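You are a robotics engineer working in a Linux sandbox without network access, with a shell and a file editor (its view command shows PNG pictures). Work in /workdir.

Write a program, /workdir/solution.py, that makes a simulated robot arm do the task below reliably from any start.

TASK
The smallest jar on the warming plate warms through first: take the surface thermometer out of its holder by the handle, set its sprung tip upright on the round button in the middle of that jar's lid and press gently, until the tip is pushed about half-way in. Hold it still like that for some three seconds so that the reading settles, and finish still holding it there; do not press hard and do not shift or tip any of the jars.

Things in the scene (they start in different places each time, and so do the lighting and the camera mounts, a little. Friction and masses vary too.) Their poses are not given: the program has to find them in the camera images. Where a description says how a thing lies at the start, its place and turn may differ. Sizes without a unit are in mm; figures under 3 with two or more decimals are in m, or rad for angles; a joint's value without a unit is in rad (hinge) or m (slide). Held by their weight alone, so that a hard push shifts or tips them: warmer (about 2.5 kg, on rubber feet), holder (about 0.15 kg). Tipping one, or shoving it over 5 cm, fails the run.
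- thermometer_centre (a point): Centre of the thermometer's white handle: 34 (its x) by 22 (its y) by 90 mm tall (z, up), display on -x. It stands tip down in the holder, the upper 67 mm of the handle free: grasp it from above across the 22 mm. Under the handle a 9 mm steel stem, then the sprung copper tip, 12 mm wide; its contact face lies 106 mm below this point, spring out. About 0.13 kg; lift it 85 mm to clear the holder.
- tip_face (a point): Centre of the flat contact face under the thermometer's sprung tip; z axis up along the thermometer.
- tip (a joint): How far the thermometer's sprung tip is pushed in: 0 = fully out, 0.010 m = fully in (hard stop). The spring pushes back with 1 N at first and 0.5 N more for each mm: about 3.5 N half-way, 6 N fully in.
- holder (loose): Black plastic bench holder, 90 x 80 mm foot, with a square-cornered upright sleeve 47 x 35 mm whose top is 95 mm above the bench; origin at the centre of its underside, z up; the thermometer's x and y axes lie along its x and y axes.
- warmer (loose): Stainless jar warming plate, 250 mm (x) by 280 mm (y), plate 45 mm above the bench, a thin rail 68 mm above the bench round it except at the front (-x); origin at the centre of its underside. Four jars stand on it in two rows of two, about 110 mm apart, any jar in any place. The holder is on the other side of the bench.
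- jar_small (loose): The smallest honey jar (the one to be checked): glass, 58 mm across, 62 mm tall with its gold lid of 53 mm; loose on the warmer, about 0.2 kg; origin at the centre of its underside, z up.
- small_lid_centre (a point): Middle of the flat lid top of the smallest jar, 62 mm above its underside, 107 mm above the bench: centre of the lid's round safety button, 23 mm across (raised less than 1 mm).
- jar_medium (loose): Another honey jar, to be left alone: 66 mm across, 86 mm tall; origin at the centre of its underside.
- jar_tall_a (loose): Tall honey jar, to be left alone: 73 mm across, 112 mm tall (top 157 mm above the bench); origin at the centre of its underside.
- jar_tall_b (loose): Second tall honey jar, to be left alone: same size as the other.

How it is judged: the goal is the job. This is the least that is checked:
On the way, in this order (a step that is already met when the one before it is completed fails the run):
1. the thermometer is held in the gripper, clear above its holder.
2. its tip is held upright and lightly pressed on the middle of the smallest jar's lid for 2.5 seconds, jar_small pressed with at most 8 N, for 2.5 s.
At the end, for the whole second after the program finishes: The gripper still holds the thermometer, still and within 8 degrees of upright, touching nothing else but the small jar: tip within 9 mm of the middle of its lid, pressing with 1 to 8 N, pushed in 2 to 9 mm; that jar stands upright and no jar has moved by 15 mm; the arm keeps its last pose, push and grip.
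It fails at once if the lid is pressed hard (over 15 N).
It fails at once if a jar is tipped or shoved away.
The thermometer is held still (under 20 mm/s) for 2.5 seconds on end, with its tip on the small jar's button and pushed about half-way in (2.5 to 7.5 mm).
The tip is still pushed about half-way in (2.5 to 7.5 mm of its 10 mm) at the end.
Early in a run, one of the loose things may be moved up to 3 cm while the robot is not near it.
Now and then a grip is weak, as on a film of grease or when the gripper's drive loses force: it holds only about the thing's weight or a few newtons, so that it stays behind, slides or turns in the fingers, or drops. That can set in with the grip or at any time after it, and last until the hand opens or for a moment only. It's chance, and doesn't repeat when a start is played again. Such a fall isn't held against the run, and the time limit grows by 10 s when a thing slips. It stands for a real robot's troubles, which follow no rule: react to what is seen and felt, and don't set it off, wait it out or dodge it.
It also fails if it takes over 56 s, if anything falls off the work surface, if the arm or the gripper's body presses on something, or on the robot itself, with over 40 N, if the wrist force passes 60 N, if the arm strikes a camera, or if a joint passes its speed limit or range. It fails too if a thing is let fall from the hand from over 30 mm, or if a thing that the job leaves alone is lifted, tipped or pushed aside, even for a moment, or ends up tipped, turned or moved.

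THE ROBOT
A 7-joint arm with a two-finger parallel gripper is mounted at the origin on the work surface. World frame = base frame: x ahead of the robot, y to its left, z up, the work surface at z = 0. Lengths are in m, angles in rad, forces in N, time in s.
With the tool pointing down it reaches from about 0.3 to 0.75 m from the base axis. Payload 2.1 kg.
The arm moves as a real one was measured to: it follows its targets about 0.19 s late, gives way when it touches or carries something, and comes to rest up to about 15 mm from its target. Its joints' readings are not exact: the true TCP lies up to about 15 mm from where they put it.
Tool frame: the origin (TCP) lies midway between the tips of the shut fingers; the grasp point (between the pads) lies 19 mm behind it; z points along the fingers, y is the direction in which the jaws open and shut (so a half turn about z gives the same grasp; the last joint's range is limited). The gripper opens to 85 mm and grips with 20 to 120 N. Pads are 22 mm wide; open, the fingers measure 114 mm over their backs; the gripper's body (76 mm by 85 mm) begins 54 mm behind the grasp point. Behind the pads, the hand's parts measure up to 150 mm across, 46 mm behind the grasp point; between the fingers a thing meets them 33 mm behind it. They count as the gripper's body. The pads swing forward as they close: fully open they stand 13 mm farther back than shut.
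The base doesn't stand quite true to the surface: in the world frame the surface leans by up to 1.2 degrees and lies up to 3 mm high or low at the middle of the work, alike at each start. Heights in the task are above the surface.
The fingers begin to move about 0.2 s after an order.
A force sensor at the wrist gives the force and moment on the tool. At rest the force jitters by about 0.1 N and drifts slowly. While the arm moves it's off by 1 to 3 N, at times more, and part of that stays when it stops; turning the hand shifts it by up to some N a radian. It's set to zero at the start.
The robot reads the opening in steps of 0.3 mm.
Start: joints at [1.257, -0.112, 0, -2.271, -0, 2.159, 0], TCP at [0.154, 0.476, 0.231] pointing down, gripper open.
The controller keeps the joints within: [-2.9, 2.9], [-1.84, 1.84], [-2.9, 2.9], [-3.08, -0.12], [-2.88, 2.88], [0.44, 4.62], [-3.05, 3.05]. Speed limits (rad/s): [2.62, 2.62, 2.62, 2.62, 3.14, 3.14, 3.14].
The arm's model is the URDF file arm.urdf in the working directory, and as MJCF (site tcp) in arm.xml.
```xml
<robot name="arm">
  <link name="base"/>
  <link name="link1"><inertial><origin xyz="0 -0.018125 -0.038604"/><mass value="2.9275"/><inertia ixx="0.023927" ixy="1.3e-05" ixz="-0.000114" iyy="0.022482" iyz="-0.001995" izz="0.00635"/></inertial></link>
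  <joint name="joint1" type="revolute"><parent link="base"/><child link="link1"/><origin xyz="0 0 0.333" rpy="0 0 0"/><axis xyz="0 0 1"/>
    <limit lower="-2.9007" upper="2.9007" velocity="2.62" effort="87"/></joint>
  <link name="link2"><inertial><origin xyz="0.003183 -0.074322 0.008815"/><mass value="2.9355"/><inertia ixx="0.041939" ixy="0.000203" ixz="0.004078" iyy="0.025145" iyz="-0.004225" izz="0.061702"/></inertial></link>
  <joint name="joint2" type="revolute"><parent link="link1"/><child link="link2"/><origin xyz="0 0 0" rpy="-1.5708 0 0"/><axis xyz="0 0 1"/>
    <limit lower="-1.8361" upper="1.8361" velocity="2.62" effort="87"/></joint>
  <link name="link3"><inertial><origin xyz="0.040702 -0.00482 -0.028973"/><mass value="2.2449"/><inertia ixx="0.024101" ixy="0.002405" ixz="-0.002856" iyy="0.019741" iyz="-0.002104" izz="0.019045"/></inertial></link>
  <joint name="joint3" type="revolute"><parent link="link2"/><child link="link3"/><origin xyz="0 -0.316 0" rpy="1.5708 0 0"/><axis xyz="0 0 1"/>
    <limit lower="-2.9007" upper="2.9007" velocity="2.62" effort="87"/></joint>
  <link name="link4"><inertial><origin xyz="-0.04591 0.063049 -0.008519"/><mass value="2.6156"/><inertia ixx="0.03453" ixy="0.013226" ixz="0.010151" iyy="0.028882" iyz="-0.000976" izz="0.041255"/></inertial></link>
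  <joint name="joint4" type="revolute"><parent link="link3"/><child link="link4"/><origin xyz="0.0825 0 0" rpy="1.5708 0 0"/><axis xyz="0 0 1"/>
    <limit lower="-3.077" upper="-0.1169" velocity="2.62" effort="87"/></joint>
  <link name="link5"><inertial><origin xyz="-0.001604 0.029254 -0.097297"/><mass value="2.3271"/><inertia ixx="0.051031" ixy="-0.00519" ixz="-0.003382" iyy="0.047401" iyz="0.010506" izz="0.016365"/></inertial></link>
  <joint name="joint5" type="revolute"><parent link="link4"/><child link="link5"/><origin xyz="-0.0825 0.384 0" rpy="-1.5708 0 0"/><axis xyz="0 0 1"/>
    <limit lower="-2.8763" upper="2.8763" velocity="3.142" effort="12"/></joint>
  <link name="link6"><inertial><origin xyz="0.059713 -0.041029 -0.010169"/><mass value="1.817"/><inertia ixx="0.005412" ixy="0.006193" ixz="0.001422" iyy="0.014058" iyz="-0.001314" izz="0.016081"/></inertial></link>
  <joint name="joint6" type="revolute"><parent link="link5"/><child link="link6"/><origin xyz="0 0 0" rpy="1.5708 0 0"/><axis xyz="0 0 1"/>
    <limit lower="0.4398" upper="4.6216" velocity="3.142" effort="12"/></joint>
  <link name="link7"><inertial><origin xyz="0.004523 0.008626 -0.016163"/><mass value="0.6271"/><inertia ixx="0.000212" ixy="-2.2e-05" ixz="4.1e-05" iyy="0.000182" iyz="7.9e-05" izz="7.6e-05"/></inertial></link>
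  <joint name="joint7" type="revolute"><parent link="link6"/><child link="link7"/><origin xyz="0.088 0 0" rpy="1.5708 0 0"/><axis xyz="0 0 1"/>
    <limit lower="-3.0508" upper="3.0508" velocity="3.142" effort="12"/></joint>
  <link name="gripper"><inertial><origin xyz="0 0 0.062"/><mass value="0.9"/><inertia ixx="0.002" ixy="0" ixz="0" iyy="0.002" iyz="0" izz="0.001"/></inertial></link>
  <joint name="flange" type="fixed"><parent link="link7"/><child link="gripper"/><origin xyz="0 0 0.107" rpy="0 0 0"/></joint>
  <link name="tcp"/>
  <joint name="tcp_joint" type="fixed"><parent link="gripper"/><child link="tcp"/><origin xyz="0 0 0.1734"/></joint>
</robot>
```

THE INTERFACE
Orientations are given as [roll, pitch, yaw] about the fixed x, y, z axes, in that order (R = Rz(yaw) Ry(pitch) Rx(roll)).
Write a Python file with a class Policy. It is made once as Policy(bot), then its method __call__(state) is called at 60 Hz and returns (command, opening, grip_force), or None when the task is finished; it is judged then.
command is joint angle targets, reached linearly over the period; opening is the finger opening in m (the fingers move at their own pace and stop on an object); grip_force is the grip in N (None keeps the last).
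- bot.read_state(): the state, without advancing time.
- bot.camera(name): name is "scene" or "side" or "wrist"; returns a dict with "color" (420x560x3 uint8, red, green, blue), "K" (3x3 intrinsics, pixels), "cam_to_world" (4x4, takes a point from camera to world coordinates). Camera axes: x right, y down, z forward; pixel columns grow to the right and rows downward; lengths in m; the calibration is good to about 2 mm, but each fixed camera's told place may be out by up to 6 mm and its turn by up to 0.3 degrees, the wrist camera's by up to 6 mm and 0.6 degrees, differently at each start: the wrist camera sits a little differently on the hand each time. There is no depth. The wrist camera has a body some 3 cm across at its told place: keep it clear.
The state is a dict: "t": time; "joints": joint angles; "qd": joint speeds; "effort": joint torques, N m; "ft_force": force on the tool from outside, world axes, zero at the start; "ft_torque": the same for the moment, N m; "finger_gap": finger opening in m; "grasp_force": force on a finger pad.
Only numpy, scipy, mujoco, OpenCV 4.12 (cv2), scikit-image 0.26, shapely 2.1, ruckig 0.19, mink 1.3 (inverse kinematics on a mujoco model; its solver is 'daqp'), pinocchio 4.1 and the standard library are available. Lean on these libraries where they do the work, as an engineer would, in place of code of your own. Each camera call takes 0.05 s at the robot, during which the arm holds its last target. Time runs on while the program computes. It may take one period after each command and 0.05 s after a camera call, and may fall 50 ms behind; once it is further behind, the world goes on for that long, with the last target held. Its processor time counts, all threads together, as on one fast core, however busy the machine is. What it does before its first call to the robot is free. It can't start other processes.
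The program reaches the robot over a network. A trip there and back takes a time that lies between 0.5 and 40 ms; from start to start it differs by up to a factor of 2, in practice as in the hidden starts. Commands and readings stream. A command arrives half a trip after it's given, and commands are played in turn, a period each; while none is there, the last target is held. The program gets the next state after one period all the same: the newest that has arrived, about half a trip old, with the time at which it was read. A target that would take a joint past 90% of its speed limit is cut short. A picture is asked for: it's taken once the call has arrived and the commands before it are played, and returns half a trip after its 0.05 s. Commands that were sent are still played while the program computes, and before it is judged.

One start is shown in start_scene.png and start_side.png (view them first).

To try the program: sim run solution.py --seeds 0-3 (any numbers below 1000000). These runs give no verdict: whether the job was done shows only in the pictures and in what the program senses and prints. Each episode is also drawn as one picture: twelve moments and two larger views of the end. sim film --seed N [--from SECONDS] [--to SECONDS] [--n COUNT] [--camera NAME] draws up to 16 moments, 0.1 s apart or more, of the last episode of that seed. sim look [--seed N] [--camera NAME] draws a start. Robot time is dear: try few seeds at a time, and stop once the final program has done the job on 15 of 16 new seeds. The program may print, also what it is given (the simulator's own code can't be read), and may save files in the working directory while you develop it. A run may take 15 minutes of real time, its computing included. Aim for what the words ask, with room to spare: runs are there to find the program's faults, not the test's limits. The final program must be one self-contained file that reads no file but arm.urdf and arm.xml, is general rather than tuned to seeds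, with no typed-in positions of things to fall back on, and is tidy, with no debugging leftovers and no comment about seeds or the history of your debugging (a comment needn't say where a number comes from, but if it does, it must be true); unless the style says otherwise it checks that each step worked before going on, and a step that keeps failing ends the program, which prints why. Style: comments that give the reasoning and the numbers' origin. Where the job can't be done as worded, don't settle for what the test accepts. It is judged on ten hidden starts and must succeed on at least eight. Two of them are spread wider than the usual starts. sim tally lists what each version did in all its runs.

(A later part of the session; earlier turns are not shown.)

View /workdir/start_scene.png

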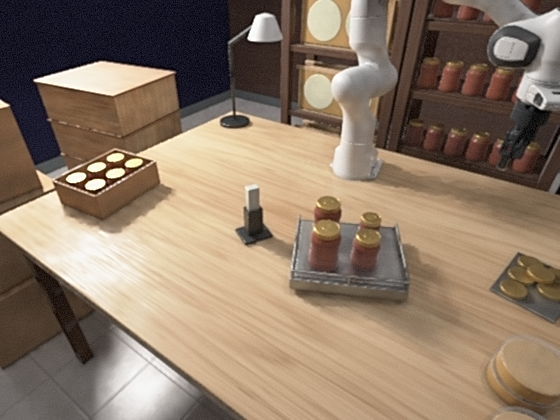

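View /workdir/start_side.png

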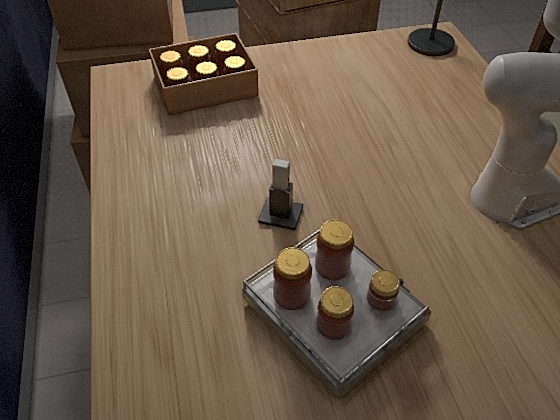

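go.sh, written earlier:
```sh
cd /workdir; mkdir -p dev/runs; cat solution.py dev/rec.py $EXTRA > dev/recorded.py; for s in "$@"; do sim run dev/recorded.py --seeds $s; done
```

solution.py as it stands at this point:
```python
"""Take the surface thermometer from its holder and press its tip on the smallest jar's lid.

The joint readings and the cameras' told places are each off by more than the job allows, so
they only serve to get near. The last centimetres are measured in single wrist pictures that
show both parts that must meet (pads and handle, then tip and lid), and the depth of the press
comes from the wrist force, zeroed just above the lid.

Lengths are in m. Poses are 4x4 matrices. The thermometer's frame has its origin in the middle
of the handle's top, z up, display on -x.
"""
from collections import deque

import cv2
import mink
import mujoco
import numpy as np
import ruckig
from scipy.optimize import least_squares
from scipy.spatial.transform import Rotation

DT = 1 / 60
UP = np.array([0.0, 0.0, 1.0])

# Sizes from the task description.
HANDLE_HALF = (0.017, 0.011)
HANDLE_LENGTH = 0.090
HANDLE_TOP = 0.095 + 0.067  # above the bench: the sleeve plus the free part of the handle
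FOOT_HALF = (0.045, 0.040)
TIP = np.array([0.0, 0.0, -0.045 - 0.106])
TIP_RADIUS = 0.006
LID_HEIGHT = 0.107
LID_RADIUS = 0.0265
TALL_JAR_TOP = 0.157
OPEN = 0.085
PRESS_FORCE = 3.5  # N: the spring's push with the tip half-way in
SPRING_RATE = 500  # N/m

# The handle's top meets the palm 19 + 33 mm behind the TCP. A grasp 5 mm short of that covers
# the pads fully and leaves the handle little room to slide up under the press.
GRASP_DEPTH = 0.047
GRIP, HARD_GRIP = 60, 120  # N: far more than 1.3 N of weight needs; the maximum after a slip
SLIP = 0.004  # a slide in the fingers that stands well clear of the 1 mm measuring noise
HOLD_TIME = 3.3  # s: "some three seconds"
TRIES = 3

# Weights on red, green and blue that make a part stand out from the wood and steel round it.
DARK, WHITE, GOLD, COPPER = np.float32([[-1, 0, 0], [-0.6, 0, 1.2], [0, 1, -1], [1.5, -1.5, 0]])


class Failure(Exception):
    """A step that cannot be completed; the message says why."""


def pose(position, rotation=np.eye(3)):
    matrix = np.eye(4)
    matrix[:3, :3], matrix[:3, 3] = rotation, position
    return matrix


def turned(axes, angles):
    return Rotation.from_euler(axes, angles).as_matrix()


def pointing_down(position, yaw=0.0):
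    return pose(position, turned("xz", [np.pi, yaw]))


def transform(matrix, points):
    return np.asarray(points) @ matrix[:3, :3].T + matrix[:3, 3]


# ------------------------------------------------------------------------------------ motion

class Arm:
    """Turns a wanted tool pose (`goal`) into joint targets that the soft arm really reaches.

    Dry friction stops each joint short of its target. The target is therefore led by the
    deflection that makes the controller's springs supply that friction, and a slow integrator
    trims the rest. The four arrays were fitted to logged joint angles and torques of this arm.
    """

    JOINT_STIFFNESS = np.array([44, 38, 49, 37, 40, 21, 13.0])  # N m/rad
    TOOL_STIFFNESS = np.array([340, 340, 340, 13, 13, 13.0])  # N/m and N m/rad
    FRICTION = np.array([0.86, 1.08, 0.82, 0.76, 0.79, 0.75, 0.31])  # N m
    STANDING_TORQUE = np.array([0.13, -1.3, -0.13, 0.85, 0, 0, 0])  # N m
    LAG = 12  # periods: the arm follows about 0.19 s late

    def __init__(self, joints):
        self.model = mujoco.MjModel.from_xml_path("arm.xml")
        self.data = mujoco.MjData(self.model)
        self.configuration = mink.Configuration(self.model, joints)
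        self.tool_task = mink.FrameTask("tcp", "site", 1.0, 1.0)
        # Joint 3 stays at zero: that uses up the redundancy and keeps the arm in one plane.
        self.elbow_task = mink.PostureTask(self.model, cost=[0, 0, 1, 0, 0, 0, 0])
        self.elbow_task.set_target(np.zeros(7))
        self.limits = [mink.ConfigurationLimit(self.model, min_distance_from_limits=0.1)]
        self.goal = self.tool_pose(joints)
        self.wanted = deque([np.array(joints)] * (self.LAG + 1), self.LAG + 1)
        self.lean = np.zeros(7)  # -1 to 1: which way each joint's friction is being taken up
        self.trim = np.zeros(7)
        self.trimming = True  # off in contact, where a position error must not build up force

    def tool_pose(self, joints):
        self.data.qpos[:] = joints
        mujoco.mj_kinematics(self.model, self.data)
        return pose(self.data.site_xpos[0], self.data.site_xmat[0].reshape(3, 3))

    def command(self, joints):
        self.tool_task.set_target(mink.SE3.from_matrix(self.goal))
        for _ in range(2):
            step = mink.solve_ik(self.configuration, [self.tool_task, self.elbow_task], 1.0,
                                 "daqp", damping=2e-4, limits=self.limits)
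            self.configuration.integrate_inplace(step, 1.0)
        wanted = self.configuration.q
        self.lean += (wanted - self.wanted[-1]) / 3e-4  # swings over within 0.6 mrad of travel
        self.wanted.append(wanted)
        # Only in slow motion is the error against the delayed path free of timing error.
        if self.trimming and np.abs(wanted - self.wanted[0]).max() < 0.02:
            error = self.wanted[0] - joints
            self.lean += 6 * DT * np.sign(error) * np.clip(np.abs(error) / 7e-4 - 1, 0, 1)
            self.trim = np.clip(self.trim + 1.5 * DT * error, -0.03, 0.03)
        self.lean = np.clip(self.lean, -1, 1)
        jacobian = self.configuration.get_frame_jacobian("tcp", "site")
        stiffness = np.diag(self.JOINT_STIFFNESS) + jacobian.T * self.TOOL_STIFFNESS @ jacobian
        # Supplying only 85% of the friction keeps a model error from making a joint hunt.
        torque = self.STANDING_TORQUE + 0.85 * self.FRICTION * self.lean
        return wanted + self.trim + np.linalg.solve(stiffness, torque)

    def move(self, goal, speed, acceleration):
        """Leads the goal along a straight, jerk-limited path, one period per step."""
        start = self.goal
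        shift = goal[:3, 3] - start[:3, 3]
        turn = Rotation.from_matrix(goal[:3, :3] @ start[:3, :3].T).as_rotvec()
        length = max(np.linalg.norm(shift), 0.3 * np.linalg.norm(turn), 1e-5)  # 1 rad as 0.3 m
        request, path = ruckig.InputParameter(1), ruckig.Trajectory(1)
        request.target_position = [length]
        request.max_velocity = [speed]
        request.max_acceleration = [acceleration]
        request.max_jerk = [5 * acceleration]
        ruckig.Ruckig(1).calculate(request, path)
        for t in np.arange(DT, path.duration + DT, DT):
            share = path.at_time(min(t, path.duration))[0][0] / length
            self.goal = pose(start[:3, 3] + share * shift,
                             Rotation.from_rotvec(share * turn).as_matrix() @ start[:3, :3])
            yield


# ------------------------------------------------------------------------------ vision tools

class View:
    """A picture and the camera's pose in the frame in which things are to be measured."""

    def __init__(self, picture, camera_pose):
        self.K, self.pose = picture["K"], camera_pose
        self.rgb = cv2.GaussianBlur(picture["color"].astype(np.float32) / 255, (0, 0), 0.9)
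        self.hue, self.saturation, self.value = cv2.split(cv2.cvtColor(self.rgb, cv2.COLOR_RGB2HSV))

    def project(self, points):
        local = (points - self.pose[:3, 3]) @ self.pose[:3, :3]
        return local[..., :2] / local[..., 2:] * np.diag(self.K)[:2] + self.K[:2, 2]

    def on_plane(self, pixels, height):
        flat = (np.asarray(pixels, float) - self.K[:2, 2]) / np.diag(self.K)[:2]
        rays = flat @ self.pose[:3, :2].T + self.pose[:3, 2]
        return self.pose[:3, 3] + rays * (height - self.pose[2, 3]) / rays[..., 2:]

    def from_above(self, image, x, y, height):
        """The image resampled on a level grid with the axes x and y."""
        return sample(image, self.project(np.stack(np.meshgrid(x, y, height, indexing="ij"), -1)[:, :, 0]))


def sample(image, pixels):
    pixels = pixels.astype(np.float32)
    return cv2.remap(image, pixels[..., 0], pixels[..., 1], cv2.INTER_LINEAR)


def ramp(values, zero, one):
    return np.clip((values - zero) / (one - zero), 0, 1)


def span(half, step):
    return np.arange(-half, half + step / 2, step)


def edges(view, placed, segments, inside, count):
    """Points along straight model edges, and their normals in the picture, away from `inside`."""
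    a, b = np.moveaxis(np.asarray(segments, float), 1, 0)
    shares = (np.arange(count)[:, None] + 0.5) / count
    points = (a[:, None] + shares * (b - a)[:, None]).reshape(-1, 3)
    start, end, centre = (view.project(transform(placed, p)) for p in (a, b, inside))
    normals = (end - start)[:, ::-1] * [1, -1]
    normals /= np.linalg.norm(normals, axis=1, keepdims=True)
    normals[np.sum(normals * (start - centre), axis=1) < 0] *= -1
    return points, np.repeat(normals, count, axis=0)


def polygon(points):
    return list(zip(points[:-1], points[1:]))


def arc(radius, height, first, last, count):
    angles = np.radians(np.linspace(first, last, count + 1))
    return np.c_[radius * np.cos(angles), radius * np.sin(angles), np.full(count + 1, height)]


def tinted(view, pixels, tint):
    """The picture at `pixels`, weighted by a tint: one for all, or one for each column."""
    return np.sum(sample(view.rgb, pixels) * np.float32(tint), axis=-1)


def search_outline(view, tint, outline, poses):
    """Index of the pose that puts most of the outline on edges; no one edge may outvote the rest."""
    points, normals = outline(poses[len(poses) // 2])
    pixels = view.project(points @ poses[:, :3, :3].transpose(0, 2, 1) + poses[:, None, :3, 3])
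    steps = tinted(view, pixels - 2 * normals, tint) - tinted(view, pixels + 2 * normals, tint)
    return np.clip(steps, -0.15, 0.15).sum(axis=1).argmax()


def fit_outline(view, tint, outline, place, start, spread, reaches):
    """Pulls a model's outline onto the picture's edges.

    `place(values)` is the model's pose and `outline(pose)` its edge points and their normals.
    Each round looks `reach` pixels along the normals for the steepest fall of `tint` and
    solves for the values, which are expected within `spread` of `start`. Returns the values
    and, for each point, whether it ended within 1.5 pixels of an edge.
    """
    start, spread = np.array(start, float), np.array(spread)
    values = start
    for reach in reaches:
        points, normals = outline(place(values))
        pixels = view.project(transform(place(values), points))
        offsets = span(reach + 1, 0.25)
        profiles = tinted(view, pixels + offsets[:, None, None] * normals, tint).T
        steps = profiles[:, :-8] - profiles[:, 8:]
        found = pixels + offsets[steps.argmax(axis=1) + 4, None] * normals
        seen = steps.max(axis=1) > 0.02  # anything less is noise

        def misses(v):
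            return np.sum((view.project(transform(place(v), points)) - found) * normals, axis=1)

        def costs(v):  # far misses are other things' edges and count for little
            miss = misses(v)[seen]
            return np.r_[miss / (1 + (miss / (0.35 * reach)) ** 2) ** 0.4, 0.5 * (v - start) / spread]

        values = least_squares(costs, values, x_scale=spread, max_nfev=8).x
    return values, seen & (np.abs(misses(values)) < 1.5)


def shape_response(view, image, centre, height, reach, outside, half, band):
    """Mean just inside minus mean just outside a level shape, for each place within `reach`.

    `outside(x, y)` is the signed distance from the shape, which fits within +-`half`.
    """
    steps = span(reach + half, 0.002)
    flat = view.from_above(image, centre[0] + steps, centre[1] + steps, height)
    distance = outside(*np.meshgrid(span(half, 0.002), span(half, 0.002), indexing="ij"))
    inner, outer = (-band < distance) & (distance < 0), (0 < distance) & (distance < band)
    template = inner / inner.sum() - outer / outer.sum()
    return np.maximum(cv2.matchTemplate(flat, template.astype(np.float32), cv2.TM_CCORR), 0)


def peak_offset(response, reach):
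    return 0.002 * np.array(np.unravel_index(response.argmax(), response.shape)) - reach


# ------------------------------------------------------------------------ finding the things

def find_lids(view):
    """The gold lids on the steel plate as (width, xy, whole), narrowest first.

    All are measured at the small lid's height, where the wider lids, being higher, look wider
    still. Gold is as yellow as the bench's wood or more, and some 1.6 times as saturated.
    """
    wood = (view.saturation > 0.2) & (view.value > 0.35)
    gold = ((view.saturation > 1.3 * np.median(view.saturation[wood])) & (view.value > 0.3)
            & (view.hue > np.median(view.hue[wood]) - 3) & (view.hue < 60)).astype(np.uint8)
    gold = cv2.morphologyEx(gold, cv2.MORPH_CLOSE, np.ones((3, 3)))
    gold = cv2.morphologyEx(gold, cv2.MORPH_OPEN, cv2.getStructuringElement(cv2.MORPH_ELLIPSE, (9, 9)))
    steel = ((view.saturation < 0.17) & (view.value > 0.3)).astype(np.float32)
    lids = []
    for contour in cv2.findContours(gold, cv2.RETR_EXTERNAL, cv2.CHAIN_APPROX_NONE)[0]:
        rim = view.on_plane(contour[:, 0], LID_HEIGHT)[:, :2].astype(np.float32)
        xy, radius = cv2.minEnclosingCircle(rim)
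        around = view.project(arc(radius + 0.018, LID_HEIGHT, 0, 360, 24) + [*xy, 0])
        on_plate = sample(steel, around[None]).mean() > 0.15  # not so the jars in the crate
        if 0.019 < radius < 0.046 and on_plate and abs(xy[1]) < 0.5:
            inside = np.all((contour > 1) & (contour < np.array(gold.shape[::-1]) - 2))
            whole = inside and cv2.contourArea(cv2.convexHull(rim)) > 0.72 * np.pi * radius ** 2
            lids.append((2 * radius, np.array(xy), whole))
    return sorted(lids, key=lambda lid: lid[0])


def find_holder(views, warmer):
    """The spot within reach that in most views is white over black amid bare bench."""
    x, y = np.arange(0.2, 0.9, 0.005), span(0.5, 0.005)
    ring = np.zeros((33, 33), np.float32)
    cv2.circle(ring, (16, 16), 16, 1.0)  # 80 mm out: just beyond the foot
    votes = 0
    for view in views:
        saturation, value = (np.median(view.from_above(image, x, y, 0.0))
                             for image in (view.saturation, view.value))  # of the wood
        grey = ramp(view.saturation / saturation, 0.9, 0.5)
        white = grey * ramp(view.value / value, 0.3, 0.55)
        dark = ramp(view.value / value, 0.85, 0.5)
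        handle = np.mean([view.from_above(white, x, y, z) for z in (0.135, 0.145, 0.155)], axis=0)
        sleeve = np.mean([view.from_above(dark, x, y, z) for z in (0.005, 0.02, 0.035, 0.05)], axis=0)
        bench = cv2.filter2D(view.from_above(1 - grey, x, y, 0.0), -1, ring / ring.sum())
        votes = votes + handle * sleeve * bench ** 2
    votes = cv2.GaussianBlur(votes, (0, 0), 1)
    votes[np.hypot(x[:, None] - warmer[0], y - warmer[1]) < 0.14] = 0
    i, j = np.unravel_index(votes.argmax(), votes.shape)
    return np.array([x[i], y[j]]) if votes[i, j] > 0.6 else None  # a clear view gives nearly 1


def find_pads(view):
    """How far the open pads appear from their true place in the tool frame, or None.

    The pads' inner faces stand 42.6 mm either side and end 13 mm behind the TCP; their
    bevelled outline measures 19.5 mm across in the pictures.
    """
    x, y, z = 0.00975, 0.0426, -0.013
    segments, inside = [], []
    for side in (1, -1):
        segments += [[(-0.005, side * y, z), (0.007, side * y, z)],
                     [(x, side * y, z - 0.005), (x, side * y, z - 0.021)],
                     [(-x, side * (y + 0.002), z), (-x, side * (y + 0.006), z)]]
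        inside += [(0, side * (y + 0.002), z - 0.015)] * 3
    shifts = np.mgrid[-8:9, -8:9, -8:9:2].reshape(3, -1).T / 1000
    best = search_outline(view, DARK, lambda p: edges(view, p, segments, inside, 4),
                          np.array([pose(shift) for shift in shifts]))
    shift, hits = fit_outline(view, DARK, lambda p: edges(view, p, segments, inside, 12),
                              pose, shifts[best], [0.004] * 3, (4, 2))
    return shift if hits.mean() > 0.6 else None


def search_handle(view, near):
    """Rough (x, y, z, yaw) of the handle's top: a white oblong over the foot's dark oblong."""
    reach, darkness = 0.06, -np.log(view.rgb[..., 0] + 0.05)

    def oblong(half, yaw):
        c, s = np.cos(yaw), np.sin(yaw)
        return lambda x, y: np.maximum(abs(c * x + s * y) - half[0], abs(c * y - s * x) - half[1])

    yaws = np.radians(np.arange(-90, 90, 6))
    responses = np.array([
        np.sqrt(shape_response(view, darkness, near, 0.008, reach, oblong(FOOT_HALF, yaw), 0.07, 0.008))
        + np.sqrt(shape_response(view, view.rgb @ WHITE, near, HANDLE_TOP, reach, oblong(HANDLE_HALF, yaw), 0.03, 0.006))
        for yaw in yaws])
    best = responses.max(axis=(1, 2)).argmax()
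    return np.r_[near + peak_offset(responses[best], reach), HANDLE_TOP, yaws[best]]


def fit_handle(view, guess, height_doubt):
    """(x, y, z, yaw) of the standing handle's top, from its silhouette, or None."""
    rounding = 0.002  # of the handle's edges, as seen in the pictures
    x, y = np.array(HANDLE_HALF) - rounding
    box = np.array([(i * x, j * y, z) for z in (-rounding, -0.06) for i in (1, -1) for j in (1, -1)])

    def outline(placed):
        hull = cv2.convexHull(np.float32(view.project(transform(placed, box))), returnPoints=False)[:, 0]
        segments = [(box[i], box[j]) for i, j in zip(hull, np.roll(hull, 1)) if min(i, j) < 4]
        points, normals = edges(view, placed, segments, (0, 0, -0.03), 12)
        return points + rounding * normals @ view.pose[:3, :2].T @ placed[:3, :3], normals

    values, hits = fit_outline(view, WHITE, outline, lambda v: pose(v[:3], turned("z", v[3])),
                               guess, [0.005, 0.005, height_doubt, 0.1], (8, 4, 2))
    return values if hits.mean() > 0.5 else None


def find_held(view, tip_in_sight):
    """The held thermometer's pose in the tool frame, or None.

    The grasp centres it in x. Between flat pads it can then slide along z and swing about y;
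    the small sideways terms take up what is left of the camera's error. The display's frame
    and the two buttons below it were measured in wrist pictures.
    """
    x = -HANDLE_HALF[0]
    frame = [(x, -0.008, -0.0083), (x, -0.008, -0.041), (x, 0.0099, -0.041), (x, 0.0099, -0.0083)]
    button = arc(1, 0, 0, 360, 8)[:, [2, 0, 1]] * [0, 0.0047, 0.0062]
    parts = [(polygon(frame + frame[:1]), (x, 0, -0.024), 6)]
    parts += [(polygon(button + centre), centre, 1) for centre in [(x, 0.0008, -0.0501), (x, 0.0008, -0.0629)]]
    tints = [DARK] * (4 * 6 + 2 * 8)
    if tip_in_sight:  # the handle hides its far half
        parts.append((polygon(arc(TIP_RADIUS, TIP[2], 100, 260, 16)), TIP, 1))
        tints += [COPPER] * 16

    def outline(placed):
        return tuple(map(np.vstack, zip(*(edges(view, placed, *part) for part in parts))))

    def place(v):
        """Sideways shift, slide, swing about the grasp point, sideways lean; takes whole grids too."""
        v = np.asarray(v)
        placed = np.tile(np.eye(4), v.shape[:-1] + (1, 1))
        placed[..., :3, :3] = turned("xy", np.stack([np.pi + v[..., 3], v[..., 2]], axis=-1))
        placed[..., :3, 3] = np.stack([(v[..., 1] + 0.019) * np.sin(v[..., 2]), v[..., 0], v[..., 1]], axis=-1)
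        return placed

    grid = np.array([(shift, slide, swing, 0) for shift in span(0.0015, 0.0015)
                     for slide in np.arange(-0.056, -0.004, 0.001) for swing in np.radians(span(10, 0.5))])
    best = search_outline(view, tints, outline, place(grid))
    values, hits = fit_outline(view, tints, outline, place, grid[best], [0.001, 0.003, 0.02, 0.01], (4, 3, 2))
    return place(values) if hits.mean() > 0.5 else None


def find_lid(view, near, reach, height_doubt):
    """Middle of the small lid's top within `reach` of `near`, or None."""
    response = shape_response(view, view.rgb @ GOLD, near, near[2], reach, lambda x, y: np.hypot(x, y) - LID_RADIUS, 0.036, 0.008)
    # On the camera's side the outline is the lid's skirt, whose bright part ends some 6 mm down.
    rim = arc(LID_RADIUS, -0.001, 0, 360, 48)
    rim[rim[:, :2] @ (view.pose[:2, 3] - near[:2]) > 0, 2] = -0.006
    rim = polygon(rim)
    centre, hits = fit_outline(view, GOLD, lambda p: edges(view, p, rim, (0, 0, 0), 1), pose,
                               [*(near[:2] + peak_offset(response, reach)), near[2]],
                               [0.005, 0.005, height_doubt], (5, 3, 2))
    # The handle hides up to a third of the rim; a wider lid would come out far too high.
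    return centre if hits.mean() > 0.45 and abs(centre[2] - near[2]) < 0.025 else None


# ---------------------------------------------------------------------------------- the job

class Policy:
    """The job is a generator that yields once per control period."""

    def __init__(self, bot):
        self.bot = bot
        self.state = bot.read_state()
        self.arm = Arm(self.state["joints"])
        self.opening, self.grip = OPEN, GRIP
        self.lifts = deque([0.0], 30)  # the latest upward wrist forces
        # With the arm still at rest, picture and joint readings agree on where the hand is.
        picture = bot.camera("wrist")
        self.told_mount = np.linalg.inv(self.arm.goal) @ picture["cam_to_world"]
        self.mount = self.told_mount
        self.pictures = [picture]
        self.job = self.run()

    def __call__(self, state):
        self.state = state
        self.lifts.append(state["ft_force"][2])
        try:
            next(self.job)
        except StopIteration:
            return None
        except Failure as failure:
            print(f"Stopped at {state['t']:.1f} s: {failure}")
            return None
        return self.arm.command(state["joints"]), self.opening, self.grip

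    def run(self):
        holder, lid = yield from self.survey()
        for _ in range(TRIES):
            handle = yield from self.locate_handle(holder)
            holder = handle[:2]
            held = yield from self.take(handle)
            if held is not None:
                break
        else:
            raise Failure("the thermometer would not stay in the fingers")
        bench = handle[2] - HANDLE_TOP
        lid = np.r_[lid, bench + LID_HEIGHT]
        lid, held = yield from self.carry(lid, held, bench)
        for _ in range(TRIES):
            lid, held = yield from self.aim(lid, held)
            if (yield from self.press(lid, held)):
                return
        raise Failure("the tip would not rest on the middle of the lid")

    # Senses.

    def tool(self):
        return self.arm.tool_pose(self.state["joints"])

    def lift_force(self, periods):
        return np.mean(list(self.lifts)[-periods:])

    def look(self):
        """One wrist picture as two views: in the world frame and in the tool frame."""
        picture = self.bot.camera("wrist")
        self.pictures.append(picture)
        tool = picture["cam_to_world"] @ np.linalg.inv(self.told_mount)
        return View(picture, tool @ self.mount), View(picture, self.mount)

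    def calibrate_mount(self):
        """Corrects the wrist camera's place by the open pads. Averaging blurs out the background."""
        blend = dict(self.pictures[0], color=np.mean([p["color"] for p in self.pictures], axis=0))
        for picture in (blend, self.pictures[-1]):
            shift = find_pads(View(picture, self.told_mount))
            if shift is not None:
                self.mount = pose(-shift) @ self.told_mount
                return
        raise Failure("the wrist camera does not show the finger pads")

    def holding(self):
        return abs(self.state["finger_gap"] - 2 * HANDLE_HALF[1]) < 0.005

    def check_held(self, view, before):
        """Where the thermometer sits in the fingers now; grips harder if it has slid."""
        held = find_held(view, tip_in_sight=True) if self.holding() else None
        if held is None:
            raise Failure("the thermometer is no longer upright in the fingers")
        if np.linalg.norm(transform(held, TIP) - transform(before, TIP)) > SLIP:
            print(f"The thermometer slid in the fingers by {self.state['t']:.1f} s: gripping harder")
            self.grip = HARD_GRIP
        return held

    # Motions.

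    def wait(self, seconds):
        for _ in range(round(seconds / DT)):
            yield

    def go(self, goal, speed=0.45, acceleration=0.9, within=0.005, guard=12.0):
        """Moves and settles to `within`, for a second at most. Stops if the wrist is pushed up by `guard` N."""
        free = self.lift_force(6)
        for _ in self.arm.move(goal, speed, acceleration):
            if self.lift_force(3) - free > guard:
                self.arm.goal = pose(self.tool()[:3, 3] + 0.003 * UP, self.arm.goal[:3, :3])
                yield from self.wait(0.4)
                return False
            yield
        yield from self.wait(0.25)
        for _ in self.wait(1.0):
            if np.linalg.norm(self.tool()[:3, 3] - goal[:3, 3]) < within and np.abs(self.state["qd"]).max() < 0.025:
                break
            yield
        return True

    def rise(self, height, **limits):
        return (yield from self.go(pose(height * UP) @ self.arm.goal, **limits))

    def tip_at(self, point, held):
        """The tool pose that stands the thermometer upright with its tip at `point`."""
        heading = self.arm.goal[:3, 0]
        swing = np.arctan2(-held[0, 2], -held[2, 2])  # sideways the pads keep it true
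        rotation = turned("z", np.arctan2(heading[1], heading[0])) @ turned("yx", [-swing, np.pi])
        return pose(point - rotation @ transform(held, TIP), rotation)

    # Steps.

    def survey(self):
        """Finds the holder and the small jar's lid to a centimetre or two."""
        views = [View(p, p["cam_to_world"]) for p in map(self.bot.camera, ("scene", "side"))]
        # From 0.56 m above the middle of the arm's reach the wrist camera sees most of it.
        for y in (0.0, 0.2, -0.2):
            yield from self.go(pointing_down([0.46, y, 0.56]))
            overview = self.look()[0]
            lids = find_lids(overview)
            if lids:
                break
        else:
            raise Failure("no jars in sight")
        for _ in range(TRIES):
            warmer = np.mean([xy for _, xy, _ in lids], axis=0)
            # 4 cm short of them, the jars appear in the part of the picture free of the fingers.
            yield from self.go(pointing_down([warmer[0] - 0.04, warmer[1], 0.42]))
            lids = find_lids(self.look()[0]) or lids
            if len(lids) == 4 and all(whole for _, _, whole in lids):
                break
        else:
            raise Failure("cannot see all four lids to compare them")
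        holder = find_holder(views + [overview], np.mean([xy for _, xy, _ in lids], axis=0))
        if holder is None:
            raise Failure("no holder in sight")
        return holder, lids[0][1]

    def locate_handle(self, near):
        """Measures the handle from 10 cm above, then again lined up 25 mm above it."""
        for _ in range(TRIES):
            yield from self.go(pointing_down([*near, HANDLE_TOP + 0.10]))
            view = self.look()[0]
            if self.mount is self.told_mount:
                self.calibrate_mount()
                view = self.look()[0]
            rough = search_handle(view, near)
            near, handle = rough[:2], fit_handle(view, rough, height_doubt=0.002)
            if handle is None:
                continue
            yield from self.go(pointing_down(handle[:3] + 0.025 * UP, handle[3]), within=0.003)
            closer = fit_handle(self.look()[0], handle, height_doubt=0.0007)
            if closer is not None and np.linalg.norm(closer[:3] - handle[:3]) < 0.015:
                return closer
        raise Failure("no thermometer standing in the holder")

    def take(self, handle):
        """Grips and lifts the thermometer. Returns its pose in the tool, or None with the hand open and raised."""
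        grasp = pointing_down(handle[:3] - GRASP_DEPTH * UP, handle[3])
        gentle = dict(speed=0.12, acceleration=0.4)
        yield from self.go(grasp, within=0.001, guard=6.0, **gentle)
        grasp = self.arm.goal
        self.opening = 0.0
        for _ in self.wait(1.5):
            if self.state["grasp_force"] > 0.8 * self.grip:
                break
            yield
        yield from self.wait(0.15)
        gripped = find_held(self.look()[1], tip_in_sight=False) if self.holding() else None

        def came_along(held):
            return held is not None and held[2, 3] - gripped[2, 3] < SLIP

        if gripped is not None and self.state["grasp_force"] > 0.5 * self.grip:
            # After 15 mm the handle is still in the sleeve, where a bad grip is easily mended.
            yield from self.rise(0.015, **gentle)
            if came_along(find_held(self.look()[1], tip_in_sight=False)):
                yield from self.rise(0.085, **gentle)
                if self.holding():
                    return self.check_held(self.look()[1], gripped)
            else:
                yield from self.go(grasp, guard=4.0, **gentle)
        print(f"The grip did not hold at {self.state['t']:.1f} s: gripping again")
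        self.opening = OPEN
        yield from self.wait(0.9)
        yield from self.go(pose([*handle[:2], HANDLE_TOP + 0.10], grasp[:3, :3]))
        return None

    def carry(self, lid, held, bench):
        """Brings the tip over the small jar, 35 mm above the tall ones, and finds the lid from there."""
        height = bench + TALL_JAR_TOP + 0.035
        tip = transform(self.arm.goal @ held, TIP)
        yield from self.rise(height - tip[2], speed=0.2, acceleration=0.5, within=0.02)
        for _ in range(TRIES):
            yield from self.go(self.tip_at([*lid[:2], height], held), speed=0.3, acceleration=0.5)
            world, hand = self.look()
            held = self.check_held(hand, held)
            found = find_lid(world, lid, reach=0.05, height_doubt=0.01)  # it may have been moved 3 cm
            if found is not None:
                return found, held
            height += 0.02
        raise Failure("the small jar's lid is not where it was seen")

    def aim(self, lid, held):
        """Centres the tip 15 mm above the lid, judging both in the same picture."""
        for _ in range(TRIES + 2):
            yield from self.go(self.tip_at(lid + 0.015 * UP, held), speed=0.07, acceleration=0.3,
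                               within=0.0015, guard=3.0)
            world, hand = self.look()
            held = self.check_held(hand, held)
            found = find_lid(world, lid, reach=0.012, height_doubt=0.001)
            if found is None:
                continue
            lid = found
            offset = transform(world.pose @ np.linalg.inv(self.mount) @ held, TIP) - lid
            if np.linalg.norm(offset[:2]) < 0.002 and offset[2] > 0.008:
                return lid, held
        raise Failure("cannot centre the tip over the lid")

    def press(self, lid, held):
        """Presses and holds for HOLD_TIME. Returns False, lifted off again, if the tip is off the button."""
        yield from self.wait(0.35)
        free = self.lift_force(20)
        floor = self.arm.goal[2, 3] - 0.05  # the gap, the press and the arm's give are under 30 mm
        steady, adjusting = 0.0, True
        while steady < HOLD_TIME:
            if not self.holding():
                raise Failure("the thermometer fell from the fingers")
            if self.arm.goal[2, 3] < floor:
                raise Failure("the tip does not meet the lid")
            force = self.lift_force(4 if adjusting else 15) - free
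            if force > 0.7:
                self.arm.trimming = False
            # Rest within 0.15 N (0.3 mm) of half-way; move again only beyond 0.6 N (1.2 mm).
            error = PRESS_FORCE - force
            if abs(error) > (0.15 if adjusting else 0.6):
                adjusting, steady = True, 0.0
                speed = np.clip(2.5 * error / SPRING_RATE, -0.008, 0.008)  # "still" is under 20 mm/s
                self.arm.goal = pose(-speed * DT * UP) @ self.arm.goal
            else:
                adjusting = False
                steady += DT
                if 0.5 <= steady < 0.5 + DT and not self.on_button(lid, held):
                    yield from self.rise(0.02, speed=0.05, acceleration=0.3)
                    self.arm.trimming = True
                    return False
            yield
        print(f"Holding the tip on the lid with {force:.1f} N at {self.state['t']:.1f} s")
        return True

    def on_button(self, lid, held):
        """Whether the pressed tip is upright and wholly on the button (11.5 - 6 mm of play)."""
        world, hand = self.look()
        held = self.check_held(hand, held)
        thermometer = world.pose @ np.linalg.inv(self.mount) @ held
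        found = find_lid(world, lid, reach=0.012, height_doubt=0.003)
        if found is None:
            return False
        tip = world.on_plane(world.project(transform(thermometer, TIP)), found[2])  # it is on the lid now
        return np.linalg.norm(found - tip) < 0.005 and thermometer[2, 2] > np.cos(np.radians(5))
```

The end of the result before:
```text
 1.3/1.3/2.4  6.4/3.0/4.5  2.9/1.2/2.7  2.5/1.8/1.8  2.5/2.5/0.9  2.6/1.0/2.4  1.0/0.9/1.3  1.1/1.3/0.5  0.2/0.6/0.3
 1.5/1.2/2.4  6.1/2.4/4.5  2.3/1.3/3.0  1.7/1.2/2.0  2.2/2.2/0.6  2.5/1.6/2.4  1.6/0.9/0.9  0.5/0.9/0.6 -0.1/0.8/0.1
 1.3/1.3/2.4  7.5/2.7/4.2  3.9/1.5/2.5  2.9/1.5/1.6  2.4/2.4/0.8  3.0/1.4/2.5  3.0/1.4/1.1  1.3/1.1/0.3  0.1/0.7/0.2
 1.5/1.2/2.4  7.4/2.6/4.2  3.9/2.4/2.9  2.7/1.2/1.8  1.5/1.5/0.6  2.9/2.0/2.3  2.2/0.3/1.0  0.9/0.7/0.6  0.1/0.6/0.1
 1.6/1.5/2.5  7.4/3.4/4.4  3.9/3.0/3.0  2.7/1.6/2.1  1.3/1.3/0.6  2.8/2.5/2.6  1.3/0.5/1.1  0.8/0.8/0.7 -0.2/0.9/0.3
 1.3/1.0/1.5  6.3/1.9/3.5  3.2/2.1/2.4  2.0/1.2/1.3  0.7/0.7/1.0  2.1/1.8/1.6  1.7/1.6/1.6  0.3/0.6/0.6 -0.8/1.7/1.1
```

```bash
cd /workdir; python - <<'E'
s=open('solution.py').read()
def rep(a,b):
    global s
    assert a in s,a
    s=s.replace(a,b)
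rep("PRESS_FORCE = 3.5  # N: the spring's push with the tip half-way in\nSPRING_RATE = 500  # N/m\n","SPRING_RATE = 500  # N/m\n")
rep("SLIP = 0.004  # a slide in the fingers that stands well clear of the 1 mm measuring noise\n",
"SLIP = 0.003  # a slide in the fingers that stands well clear of the 1 mm measuring noise\n"
"PRESS_FORCE = 3.7  # N: the spring gives 3.5 half-way; after 5 mm of travel the wrist reads 0.2 more\n")
rep('''        self.tool_task = mink.FrameTask("tcp", "site", 1.0, 1.0)
''','''        # At the edge of its reach the elbow stays bent and the tool tilts a little instead.
        self.model.jnt_range[3, 1] = -0.55
        self.tool_task = mink.FrameTask("tcp", "site", position_cost=4.0, orientation_cost=1.0)
''')
rep('''def find_holder(views, warmer):
    """The spot within reach that in most views is white over black amid bare bench."""''','''def find_holder(views, warmer):
    """Spots within reach that the views show as white over black amid bare bench, likeliest first."""''')
rep('''    i, j = np.unravel_index(votes.argmax(), votes.shape)
    return np.array([x[i], y[j]]) if votes[i, j] > 0.6 else None  # a clear view gives nearly 1
''','''    peaks = peak_local_max(votes, min_distance=12, threshold_abs=0.4, num_peaks=TRIES)  # a clear view gives nearly 1
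    return [np.array([x[i], y[j]]) for i, j in peaks]
''')
rep("from scipy.spatial.transform import Rotation\n","from scipy.spatial.transform import Rotation\nfrom skimage.feature import peak_local_max\n")
rep("return place(values) if hits.mean() > 0.5 else None","return place(values) if hits.mean() > 0.45 else None")
rep("return centre if hits.mean() > 0.45 and","return centre if hits.mean() > 0.4 and")
a=s.index("class Policy:")
s=s[:a]+'''class Policy:
    """The job is a generator that yields once per control period."""

    def __init__(self, bot):
        self.bot = bot
        self.state = bot.read_state()
        self.arm = Arm(self.state["joints"])
        self.opening, self.grip = OPEN, GRIP
        self.lifts = deque([0.0], 30)  # the latest upward wrist forces
        self.held = None  # the thermometer's pose in the tool frame while it is in the hand
        self.hanging = None  # the upward wrist force while the thermometer hangs free
        # With the arm still at rest, picture and joint readings agree on where the hand is.
        picture = bot.camera("wrist")
        self.told_mount = np.linalg.inv(self.arm.goal) @ picture["cam_to_world"]
        self.mount = self.told_mount
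        self.pictures = [picture]
        self.job = self.run()

    def __call__(self, state):
        self.state = state
        self.lifts.append(state["ft_force"][2])
        try:
            next(self.job)
        except StopIteration:
            return None
        except Failure as failure:
            print(f"Stopped at {state['t']:.1f} s: {failure}")
            return None
        if self.held is not None and self.grip_is_weak():
            self.grip_harder("The grip has lost force")
        return self.arm.command(state["joints"]), self.opening, self.grip

    def run(self):
        holders, lid = yield from self.survey()
        for _ in range(TRIES):
            handle = yield from self.locate_handle(holders)
            if (yield from self.take(handle)):
                break
            holders = [handle[:2]]
        else:
            raise Failure("the thermometer will not stay in the fingers")
        bench = handle[2] - HANDLE_TOP
        lid = yield from self.carry(np.r_[lid, bench + LID_HEIGHT])
        for _ in range(TRIES):
            lid = yield from self.aim(lid)
            if (yield from self.press(lid)):
                return
        raise Failure("the tip will not rest upright on the middle of the lid")

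    # Senses.

    def tool(self):
        return self.arm.tool_pose(self.state["joints"])

    def lift_force(self, periods):
        return np.mean(list(self.lifts)[-periods:])

    def look(self):
        """One wrist picture as two views: in the world frame and in the tool frame."""
        picture = self.bot.camera("wrist")
        self.pictures.append(picture)
        tool = picture["cam_to_world"] @ np.linalg.inv(self.told_mount)
        return View(picture, tool @ self.mount), View(picture, self.mount)

    def calibrate_mount(self):
        """Corrects the wrist camera's place by the open pads. Averaging blurs out the background."""
        blend = dict(self.pictures[0], color=np.mean([p["color"] for p in self.pictures], axis=0))
        for picture in [blend] + self.pictures:
            shift = find_pads(View(picture, self.told_mount))
            if shift is not None:
                self.mount = pose(-shift) @ self.told_mount
                return
        raise Failure("the wrist camera does not show the finger pads")

    def holding(self):
        return abs(self.state["finger_gap"] - 2 * HANDLE_HALF[1]) < 0.005

    def grip_is_weak(self):
        return self.state["grasp_force"] < 0.6 * GRIP  # a sound grip reads 90% of the order or more

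    def grip_harder(self, why):
        if self.grip < HARD_GRIP:
            print(f"{why} at {self.state['t']:.1f} s: gripping harder")
            self.grip = HARD_GRIP

    def require_thermometer(self):
        if not self.holding():
            raise Failure("the thermometer has fallen from the fingers")

    def track_thermometer(self):
        """Looks, and updates `held`. Returns the world view, the thermometer's pose in it, and its slide."""
        self.require_thermometer()
        world, hand = self.look()
        held = find_held(hand, tip_in_sight=True)
        if held is None:
            raise Failure("the thermometer has turned or slid out of sight in the fingers")
        slide, self.held = held[2, 3] - self.held[2, 3], held
        if abs(slide) > SLIP:
            self.grip_harder("The thermometer has slid")
        return world, world.pose @ np.linalg.inv(self.mount) @ held, slide

    # Motions.

    def wait(self, seconds):
        for _ in range(round(seconds / DT)):
            yield

    def go(self, goal, speed=0.45, acceleration=0.9, within=0.005, guard=12.0):
        """Moves, then settles to `within` for a second at most.

        Stops short and backs off if something pushes the wrist up by `guard` N; the default
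        lies well above the few newtons by which fast moves upset the sensor.
        """
        free = self.lift_force(6)
        for _ in self.arm.move(goal, speed, acceleration):
            if self.lift_force(3) - free > guard:
                self.arm.goal = pose(self.tool()[:3, 3] + 0.003 * UP, self.arm.goal[:3, :3])
                yield from self.wait(0.4)
                return
            yield
        yield from self.wait(0.25)
        for _ in self.wait(1.0):
            if np.linalg.norm(self.tool()[:3, 3] - goal[:3, 3]) < within and np.abs(self.state["qd"]).max() < 0.025:
                break
            yield

    def rise(self, height, **limits):
        yield from self.go(pose(height * UP) @ self.arm.goal, **limits)

    def tip_at(self, point):
        """The tool pose, at its present heading, that stands the thermometer upright with its tip at `point`."""
        heading = np.arctan2(self.arm.goal[1, 0], self.arm.goal[0, 0])
        swing = np.arctan2(-self.held[0, 2], -self.held[2, 2])  # sideways the pads keep it true
        rotation = turned("yxz", [-swing, np.pi, heading])
        return pose(point - rotation @ transform(self.held, TIP), rotation)

    # Steps.

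    def survey(self):
        """Finds likely places of the holder, and the small jar's lid, to a centimetre or two."""
        views = [View(p, p["cam_to_world"]) for p in map(self.bot.camera, ("scene", "side"))]
        # From 0.56 m above the middle of the arm's reach the wrist camera sees most of that reach.
        for y in (0.0, 0.2, -0.2):
            yield from self.go(pointing_down([0.46, y, 0.56]))
            views.append(self.look()[0])
            lids = find_lids(views[-1])
            if lids:
                break
        else:
            raise Failure("no jars in sight")
        warmer = np.median([lid.xy for lid in lids], axis=0)
        # Lids are compared from right above. Looking from a little short of them keeps them clear
        # of the fingers in the picture; each further try changes the glare on them.
        for offset in [(-0.04, 0.0), (-0.07, 0.04), (-0.02, -0.04)]:
            spot = warmer + offset
            spot *= min(1, 0.63 / np.linalg.norm(spot))  # the reach at this height
            yield from self.go(pointing_down([*spot, 0.42]))
            lids = [lid for lid in find_lids(self.look()[0]) if np.linalg.norm(lid.xy - warmer) < 0.2]
            if not lids:
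                continue
            warmer = np.mean([lid.xy for lid in lids], axis=0)
            whole = [lid for lid in lids if lid.whole]
            # The next larger lid measures 59 mm or more here, so a lid under 55 mm needs no comparison.
            if len(whole) == 4 or (whole and whole[0].width < 0.055):
                return find_holder(views, warmer), whole[0].xy
        raise Failure("cannot tell which lid is the smallest")

    def locate_handle(self, places):
        """Measures the handle from 10 cm above, then again lined up 25 mm above it."""
        for near in (places * TRIES)[:TRIES]:
            yield from self.go(pointing_down([*near, HANDLE_TOP + 0.10]))
            view = self.look()[0]
            if self.mount is self.told_mount:
                self.calibrate_mount()
                view = self.look()[0]
            handle = fit_handle(view, search_handle(view, near), height_doubt=0.002)
            if handle is None:
                continue
            yield from self.go(pointing_down(handle[:3] + 0.025 * UP, handle[3]), within=0.003)
            # Seen face on, the silhouette tells the place better but the height less well.
            closer = fit_handle(self.look()[0], handle, height_doubt=0.0007)
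            if closer is not None and np.linalg.norm(closer[:3] - handle[:3]) < 0.012:
                return closer
        raise Failure("no thermometer is standing in a holder")

    def take(self, handle):
        """Grips the thermometer and lifts it out. Returns False, with the hand open, if it did not come."""
        gentle = dict(speed=0.12, acceleration=0.4)
        yield from self.go(pointing_down(handle[:3] - GRASP_DEPTH * UP, handle[3]), within=0.001, guard=6.0, **gentle)
        grasp = self.arm.goal
        self.opening = 0.0
        for _ in self.wait(1.5):
            if not self.grip_is_weak():
                break
            yield
        yield from self.wait(0.15)
        gripped = find_held(self.look()[1], tip_in_sight=False) if self.holding() else None
        if gripped is not None and not self.grip_is_weak():
            # After 15 mm the handle is still in the sleeve, where a bad grip is easily mended.
            yield from self.rise(0.015, **gentle)
            lifted = find_held(self.look()[1], tip_in_sight=False)
            if lifted is not None and lifted[2, 3] - gripped[2, 3] < SLIP and not self.grip_is_weak():
                self.held = lifted
                tip = transform(self.arm.goal @ lifted, TIP)
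                yield from self.rise(handle[2] - HANDLE_TOP + CARRY_HEIGHT - tip[2], speed=0.2, acceleration=0.4, within=0.01)
                if self.holding():
                    self.track_thermometer()
                    return True
                self.held = None  # it has slid out, straight above the sleeve
            else:
                yield from self.go(grasp, guard=4.0, **gentle)
        print(f"The grip did not hold at {self.state['t']:.1f} s: letting go to grip again")
        self.opening = OPEN
        yield from self.wait(0.9)
        yield from self.go(pose([*handle[:2], HANDLE_TOP + 0.10], grasp[:3, :3]), within=0.02)
        return False

    def carry(self, lid):
        """Brings the tip over the small jar, above the tall ones, and finds the lid from there."""
        for extra in (0.0, 0.02, 0.04):  # a further try gets a different glare
            above = lid + (CARRY_HEIGHT - LID_HEIGHT + extra) * UP
            yield from self.go(self.tip_at(above), speed=0.35, acceleration=0.6)
            self.hanging = self.lift_force(12)
            world, _, _ = self.track_thermometer()
            found = find_lid(world, lid, reach=0.05, height_doubt=0.01)  # the jar may have been moved 3 cm
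            if found is not None:
                return found
        raise Failure("the small jar's lid is not where it was seen")

    def aim(self, lid):
        """Centres the tip 15 mm above the lid, judging both in the same picture."""
        for _ in range(2 * TRIES):
            yield from self.go(self.tip_at(lid + 0.015 * UP), speed=0.07, acceleration=0.3, within=0.0015, guard=3.0)
            world, thermometer, slide = self.track_thermometer()
            found = find_lid(world, lid, reach=0.012, height_doubt=0.001)
            if found is None:
                continue
            lid = found
            miss = np.linalg.norm((transform(thermometer, TIP) - lid)[:2])
            # If it is sliding down, lifting it again for a finer aim would pull the fingers off it.
            if miss < (BUTTON_PLAY if slide > SLIP else 0.002):
                return lid
        raise Failure("cannot centre the tip over the lid")

    def press(self, lid):
        """Presses and holds for HOLD_TIME. Returns False, lifted off again, if the tip is off the button.

        Going by force, not by travel, stays right if the handle slides up in the fingers.
        """
        yield from self.wait(0.35)
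        free = self.lift_force(20)
        if free - self.hanging > 0.8:  # the lid bears its weight already: it has slid down onto it
            free = self.hanging
        floor = lid[2] - TIP[2] - PALM - 0.025  # far past half-way in, even with the handle at the palm
        steady, adjusting, checked = 0.0, True, False
        while steady < HOLD_TIME:
            self.require_thermometer()
            if self.arm.goal[2, 3] < floor:
                raise Failure("the tip does not meet the lid")
            force = self.lift_force(4 if adjusting else 15) - free
            if force > 0.7:
                self.arm.trimming = False
            # Come to rest within 0.15 N (0.3 mm) of half-way; move again only beyond 0.6 N (1.2 mm).
            error = PRESS_FORCE - force
            adjusting = abs(error) > (0.15 if adjusting else 0.6)
            if adjusting:
                steady, checked = 0.0, False
                speed = np.clip(2.5 * error / SPRING_RATE, -0.008, 0.008)  # "still" is under 20 mm/s
                self.arm.goal = pose(-speed * DT * UP) @ self.arm.goal
            else:
                steady += DT
            if steady > 0.5 and not checked:
                checked = True
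                if not self.on_button(lid):
                    print(f"The tip is off the button at {self.state['t']:.1f} s: aiming again")
                    yield from self.rise(0.02, speed=0.05, acceleration=0.3, within=0.01)
                    self.arm.trimming = True
                    return False
            yield
        print(f"Holding the tip on the lid's button with {force:.1f} N at {self.state['t']:.1f} s")
        return True

    def on_button(self, lid):
        """Whether the pressed tip stands wholly on the button, within 5 degrees of upright."""
        world, thermometer, _ = self.track_thermometer()
        found = find_lid(world, lid, reach=0.012, height_doubt=0.003)
        if found is None:
            return False
        tip = world.on_plane(world.project(transform(thermometer, TIP)), found[2])  # touching, it is at lid height
        return np.linalg.norm(found - tip) < BUTTON_PLAY and thermometer[2, 2] > np.cos(np.radians(5))
'''
rep("TALL_JAR_TOP = 0.157\n","BUTTON_PLAY = 0.0115 - TIP_RADIUS  # how far off centre the tip is still wholly on the button\nCARRY_HEIGHT = 0.157 + 0.035  # of the tip: the tall jars, plus room for the bench's lean and a slip\nPALM = 0.019 + 0.033  # how far behind the TCP a thing between the fingers meets the hand\n")
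rep("""# The handle's top meets the palm 19 + 33 mm behind the TCP. A grasp 5 mm short of that covers
# the pads fully and leaves the handle little room to slide up under the press.
GRASP_DEPTH = 0.047""","""# A deep grasp covers the pads fully and leaves the handle little room to slide up under the press.
GRASP_DEPTH = PALM - 0.005""")
rep("from collections import deque","from collections import deque, namedtuple")
rep('''def find_lids(view):
    """The gold lids on the steel plate as (width, xy, whole), narrowest first.''','''Lid = namedtuple("Lid", "width xy whole")


def find_lids(view):
    """The gold lids on the steel plate, narrowest first.''')
rep("lids.append((2 * radius, np.array(xy), whole))","lids.append(Lid(2 * radius, np.array(xy), whole))");rep("lambda lid: lid[0]","lambda lid: lid.width")
rep("# Sizes from the task description.","# Sizes, from the task description.")
open('solution.py','w').write(s)
E
cat > dev/slip.py <<'E'

_R=Policy
class Policy(_R):
    """test only: loosens the fingers briefly to exercise the recovery code"""
    t0=None
    def __call__(s,st):
        r=super().__call__(st)
        if r is None:return r
        z=s.tool()[2,3];mode=MODE
        if s.t0 is None and s.holding() and s.opening==0 and ((mode=='sleeve' and st['qd'].dot(st['qd'])>.002 and st['grasp_force']>40) or (mode=='lid' and s.hanging is not None and z<.228) or (mode=='lift' and s.held is not None and z>.165)):
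            s.t0=st['t'];print('loosen',s.t0)
        if s.t0 is not None and st['t']-s.t0<(.5 if mode=='lift' else .25):return r[0],.0232,r[2]
        return r
E
for m in sleeve lid lift; do (echo "MODE='$m'"; cat dev/slip.py) > dev/s_$m.py; done
EXTRA=dev/s_sleeve.py bash dev/go.sh 30; EXTRA=dev/s_lid.py bash dev/go.sh 31;  EXTRA=dev/s_lift.py bash dev/go.sh 32
```

```text
seed 30: ran (39.28 s)
  peaks (forces smoothed over 0.04 s; joint_speed as a share of its limit): {'wrist_N': 7.53, 'joint_speed': 0.41}
  printed:
    2.9 find_lids q0.00 [(49, 1), (58, 1), (65, 1), (68, 1)]
    4.7 find_lids q0.00 [(49, 1), (60, 1), (69, 1), (70, 1)]
    7.2 find_pads q1.00 [ 4.1 -0.9  2.8]
    7.2 fit_handle q0.96 [ 540.1 -212.9  162.6  -50. ]
    9.1 fit_handle q0.96 [ 540.8 -213.4  162.8  -51.7]
    11.6 find_held q0.93 [ -0.2  -0.5 105.4]
    loosen 12.0333
    12.6 find_held q0.90 [ -1.4  -0.7 125.5]
    The grip did not hold at 13.4 s: letting go to grip again
    17.7 fit_handle q0.94 [ 538.3 -211.2  163.   -51.7]
    19.6 fit_handle q0.92 [ 539.4 -211.6  163.2  -53.3]
    22.1 find_held q0.95 [ -1.1   0.  106.4]
    23.1 find_held q0.95 [ -0.7  -0.1 106.6]
    24.9 find_held q0.95 [ -1.1   0.8 106.4]
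    28.0 find_held q1.00 [ -0.5   0.6 106. ]
    28.0 find_lid q0.96 [394.4 206.6 101.1]
    30.7 find_held q0.96 [ -1.    0.8 106.1]
    30.7 find_lid q0.77 [393.8 206.5 103.2]
    35.0 find_held q1.00 [  0.7   0.2 105.9]
    35.0 find_lid q0.69 [393.5 206.7 104.5]
    Holding the tip on the lid's button with 3.7 N at 38.0 s
    saved 10
seed 30 drawn, picture: /workdir/pics/film_30_30.png
1 run
seed 31: ran (34.18 s)
  peaks (forces smoothed over 0.04 s; joint_speed as a share of its limit): {'wrist_N': 2.39, 'joint_speed': 0.39}
  printed:
    2.9 find_lids q0.00 [(49, 1), (56, 1), (65, 1), (68, 1)]
    5.3 find_lids q0.00 [(50, 1), (57, 1), (68, 1), (70, 1)]
    7.9 find_pads q0.83 [-2.4 -4.8 -1. ]
    7.9 fit_handle q0.94 [581.6 167.1 162.1  -5.7]
    10.0 fit_handle q0.75 [580.4 168.  162.5  -8.8]
    12.5 find_held q0.95 [  0.9  -1.  105.3]
    13.5 find_held q0.95 [  0.9  -1.5 105.4]
    15.4 find_held q0.91 [  0.4  -1.1 105.3]
    18.0 find_held q0.93 [  0.9  -1.5 105.3]
    18.0 find_lid q0.94 [ 677.2 -246.5  106.4]
    loosen 19.5083
    The grip has lost force at 19.7 s: gripping harder
    20.7 find_held q0.91 [  0.5  -3.5 125.5]
    20.7 find_lid q0.75 [ 677.1 -245.7  107.2]
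    22.9 find_held q0.57 [ -4.7  -1.8 120.6]
    22.9 find_lid q0.73 [ 676.8 -245.7  108.4]
    The tip is off the button at 22.9 s: aiming again
    25.2 find_held q0.96 [ -0.1  -3.2 125. ]
    25.2 find_lid q0.79 [ 677.4 -245.8  107.7]
    29.9 find_held q0.55 [ -4.8  -2.2 120.5]
    29.9 find_lid q0.75 [ 677.2 -245.5  108.2]
    Holding the tip on the lid's button with 3.6 N at 32.9 s
    saved 11
seed 31 drawn, picture: /workdir/pics/film_31_31.png
1 run
seed 32: ran (40.04 s)
  peaks (forces smoothed over 0.04 s; joint_speed as a share of its limit): {'wrist_N': 3.32, 'joint_speed': 0.39}
  printed:
    2.9 find_lids q0.00 [(51, 1), (59, 1), (71, 1), (72, 1)]
    5.3 find_lids q0.00 [(51, 1), (60, 1), (72, 1), (72, 1)]
    7.9 find_pads q0.83 [ 0.4  0.2 -2.2]
    7.9 fit_handle q0.88 [574.1 178.8 160.1  26.3]
    9.4 fit_handle q0.94 [573.3 181.9 160.4  26.7]
    12.0 find_held q0.95 [ -1.2  -1.2 104.9]
    13.0 find_held q0.90 [ -0.8  -1.  104.8]
    loosen 13.8167
    The grip has lost force at 14.1 s: gripping harder
    The grip did not hold at 14.8 s: letting go to grip again
    18.1 fit_handle q0.83 [574.4 180.  161.2  28.3]
    19.7 fit_handle q0.98 [574.3 182.3 161.3  26.7]
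    23.0 find_held q1.00 [  0.5  -0.7 102.2]
    23.9 find_held q1.00 [  0.5  -0.4 102.2]
    25.8 find_held q1.00 [ -0.1  -0.  102.3]
    28.4 find_held q1.00 [ -0.1  -0.1 102.3]
    28.4 find_lid q0.94 [ 498.2 -258.5  105. ]
    30.9 find_held q1.00 [ -0.1  -0.1 102.3]
    30.9 find_lid q0.73 [ 498.2 -256.4  105.8]
    31.9 find_held q1.00 [ -0.2  -0.2 102.4]
    31.9 find_lid q0.73 [ 497.8 -256.7  106.6]
    35.8 find_held q1.00 [  1.2  -0.6 102. ]
    35.8 find_lid q0.73 [ 497.7 -256.5  107.6]
    Holding the tip on the lid's button with 3.6 N at 38.7 s
    saved 12
seed 32 drawn, picture: /workdir/pics/film_32_32.png
1 run
```

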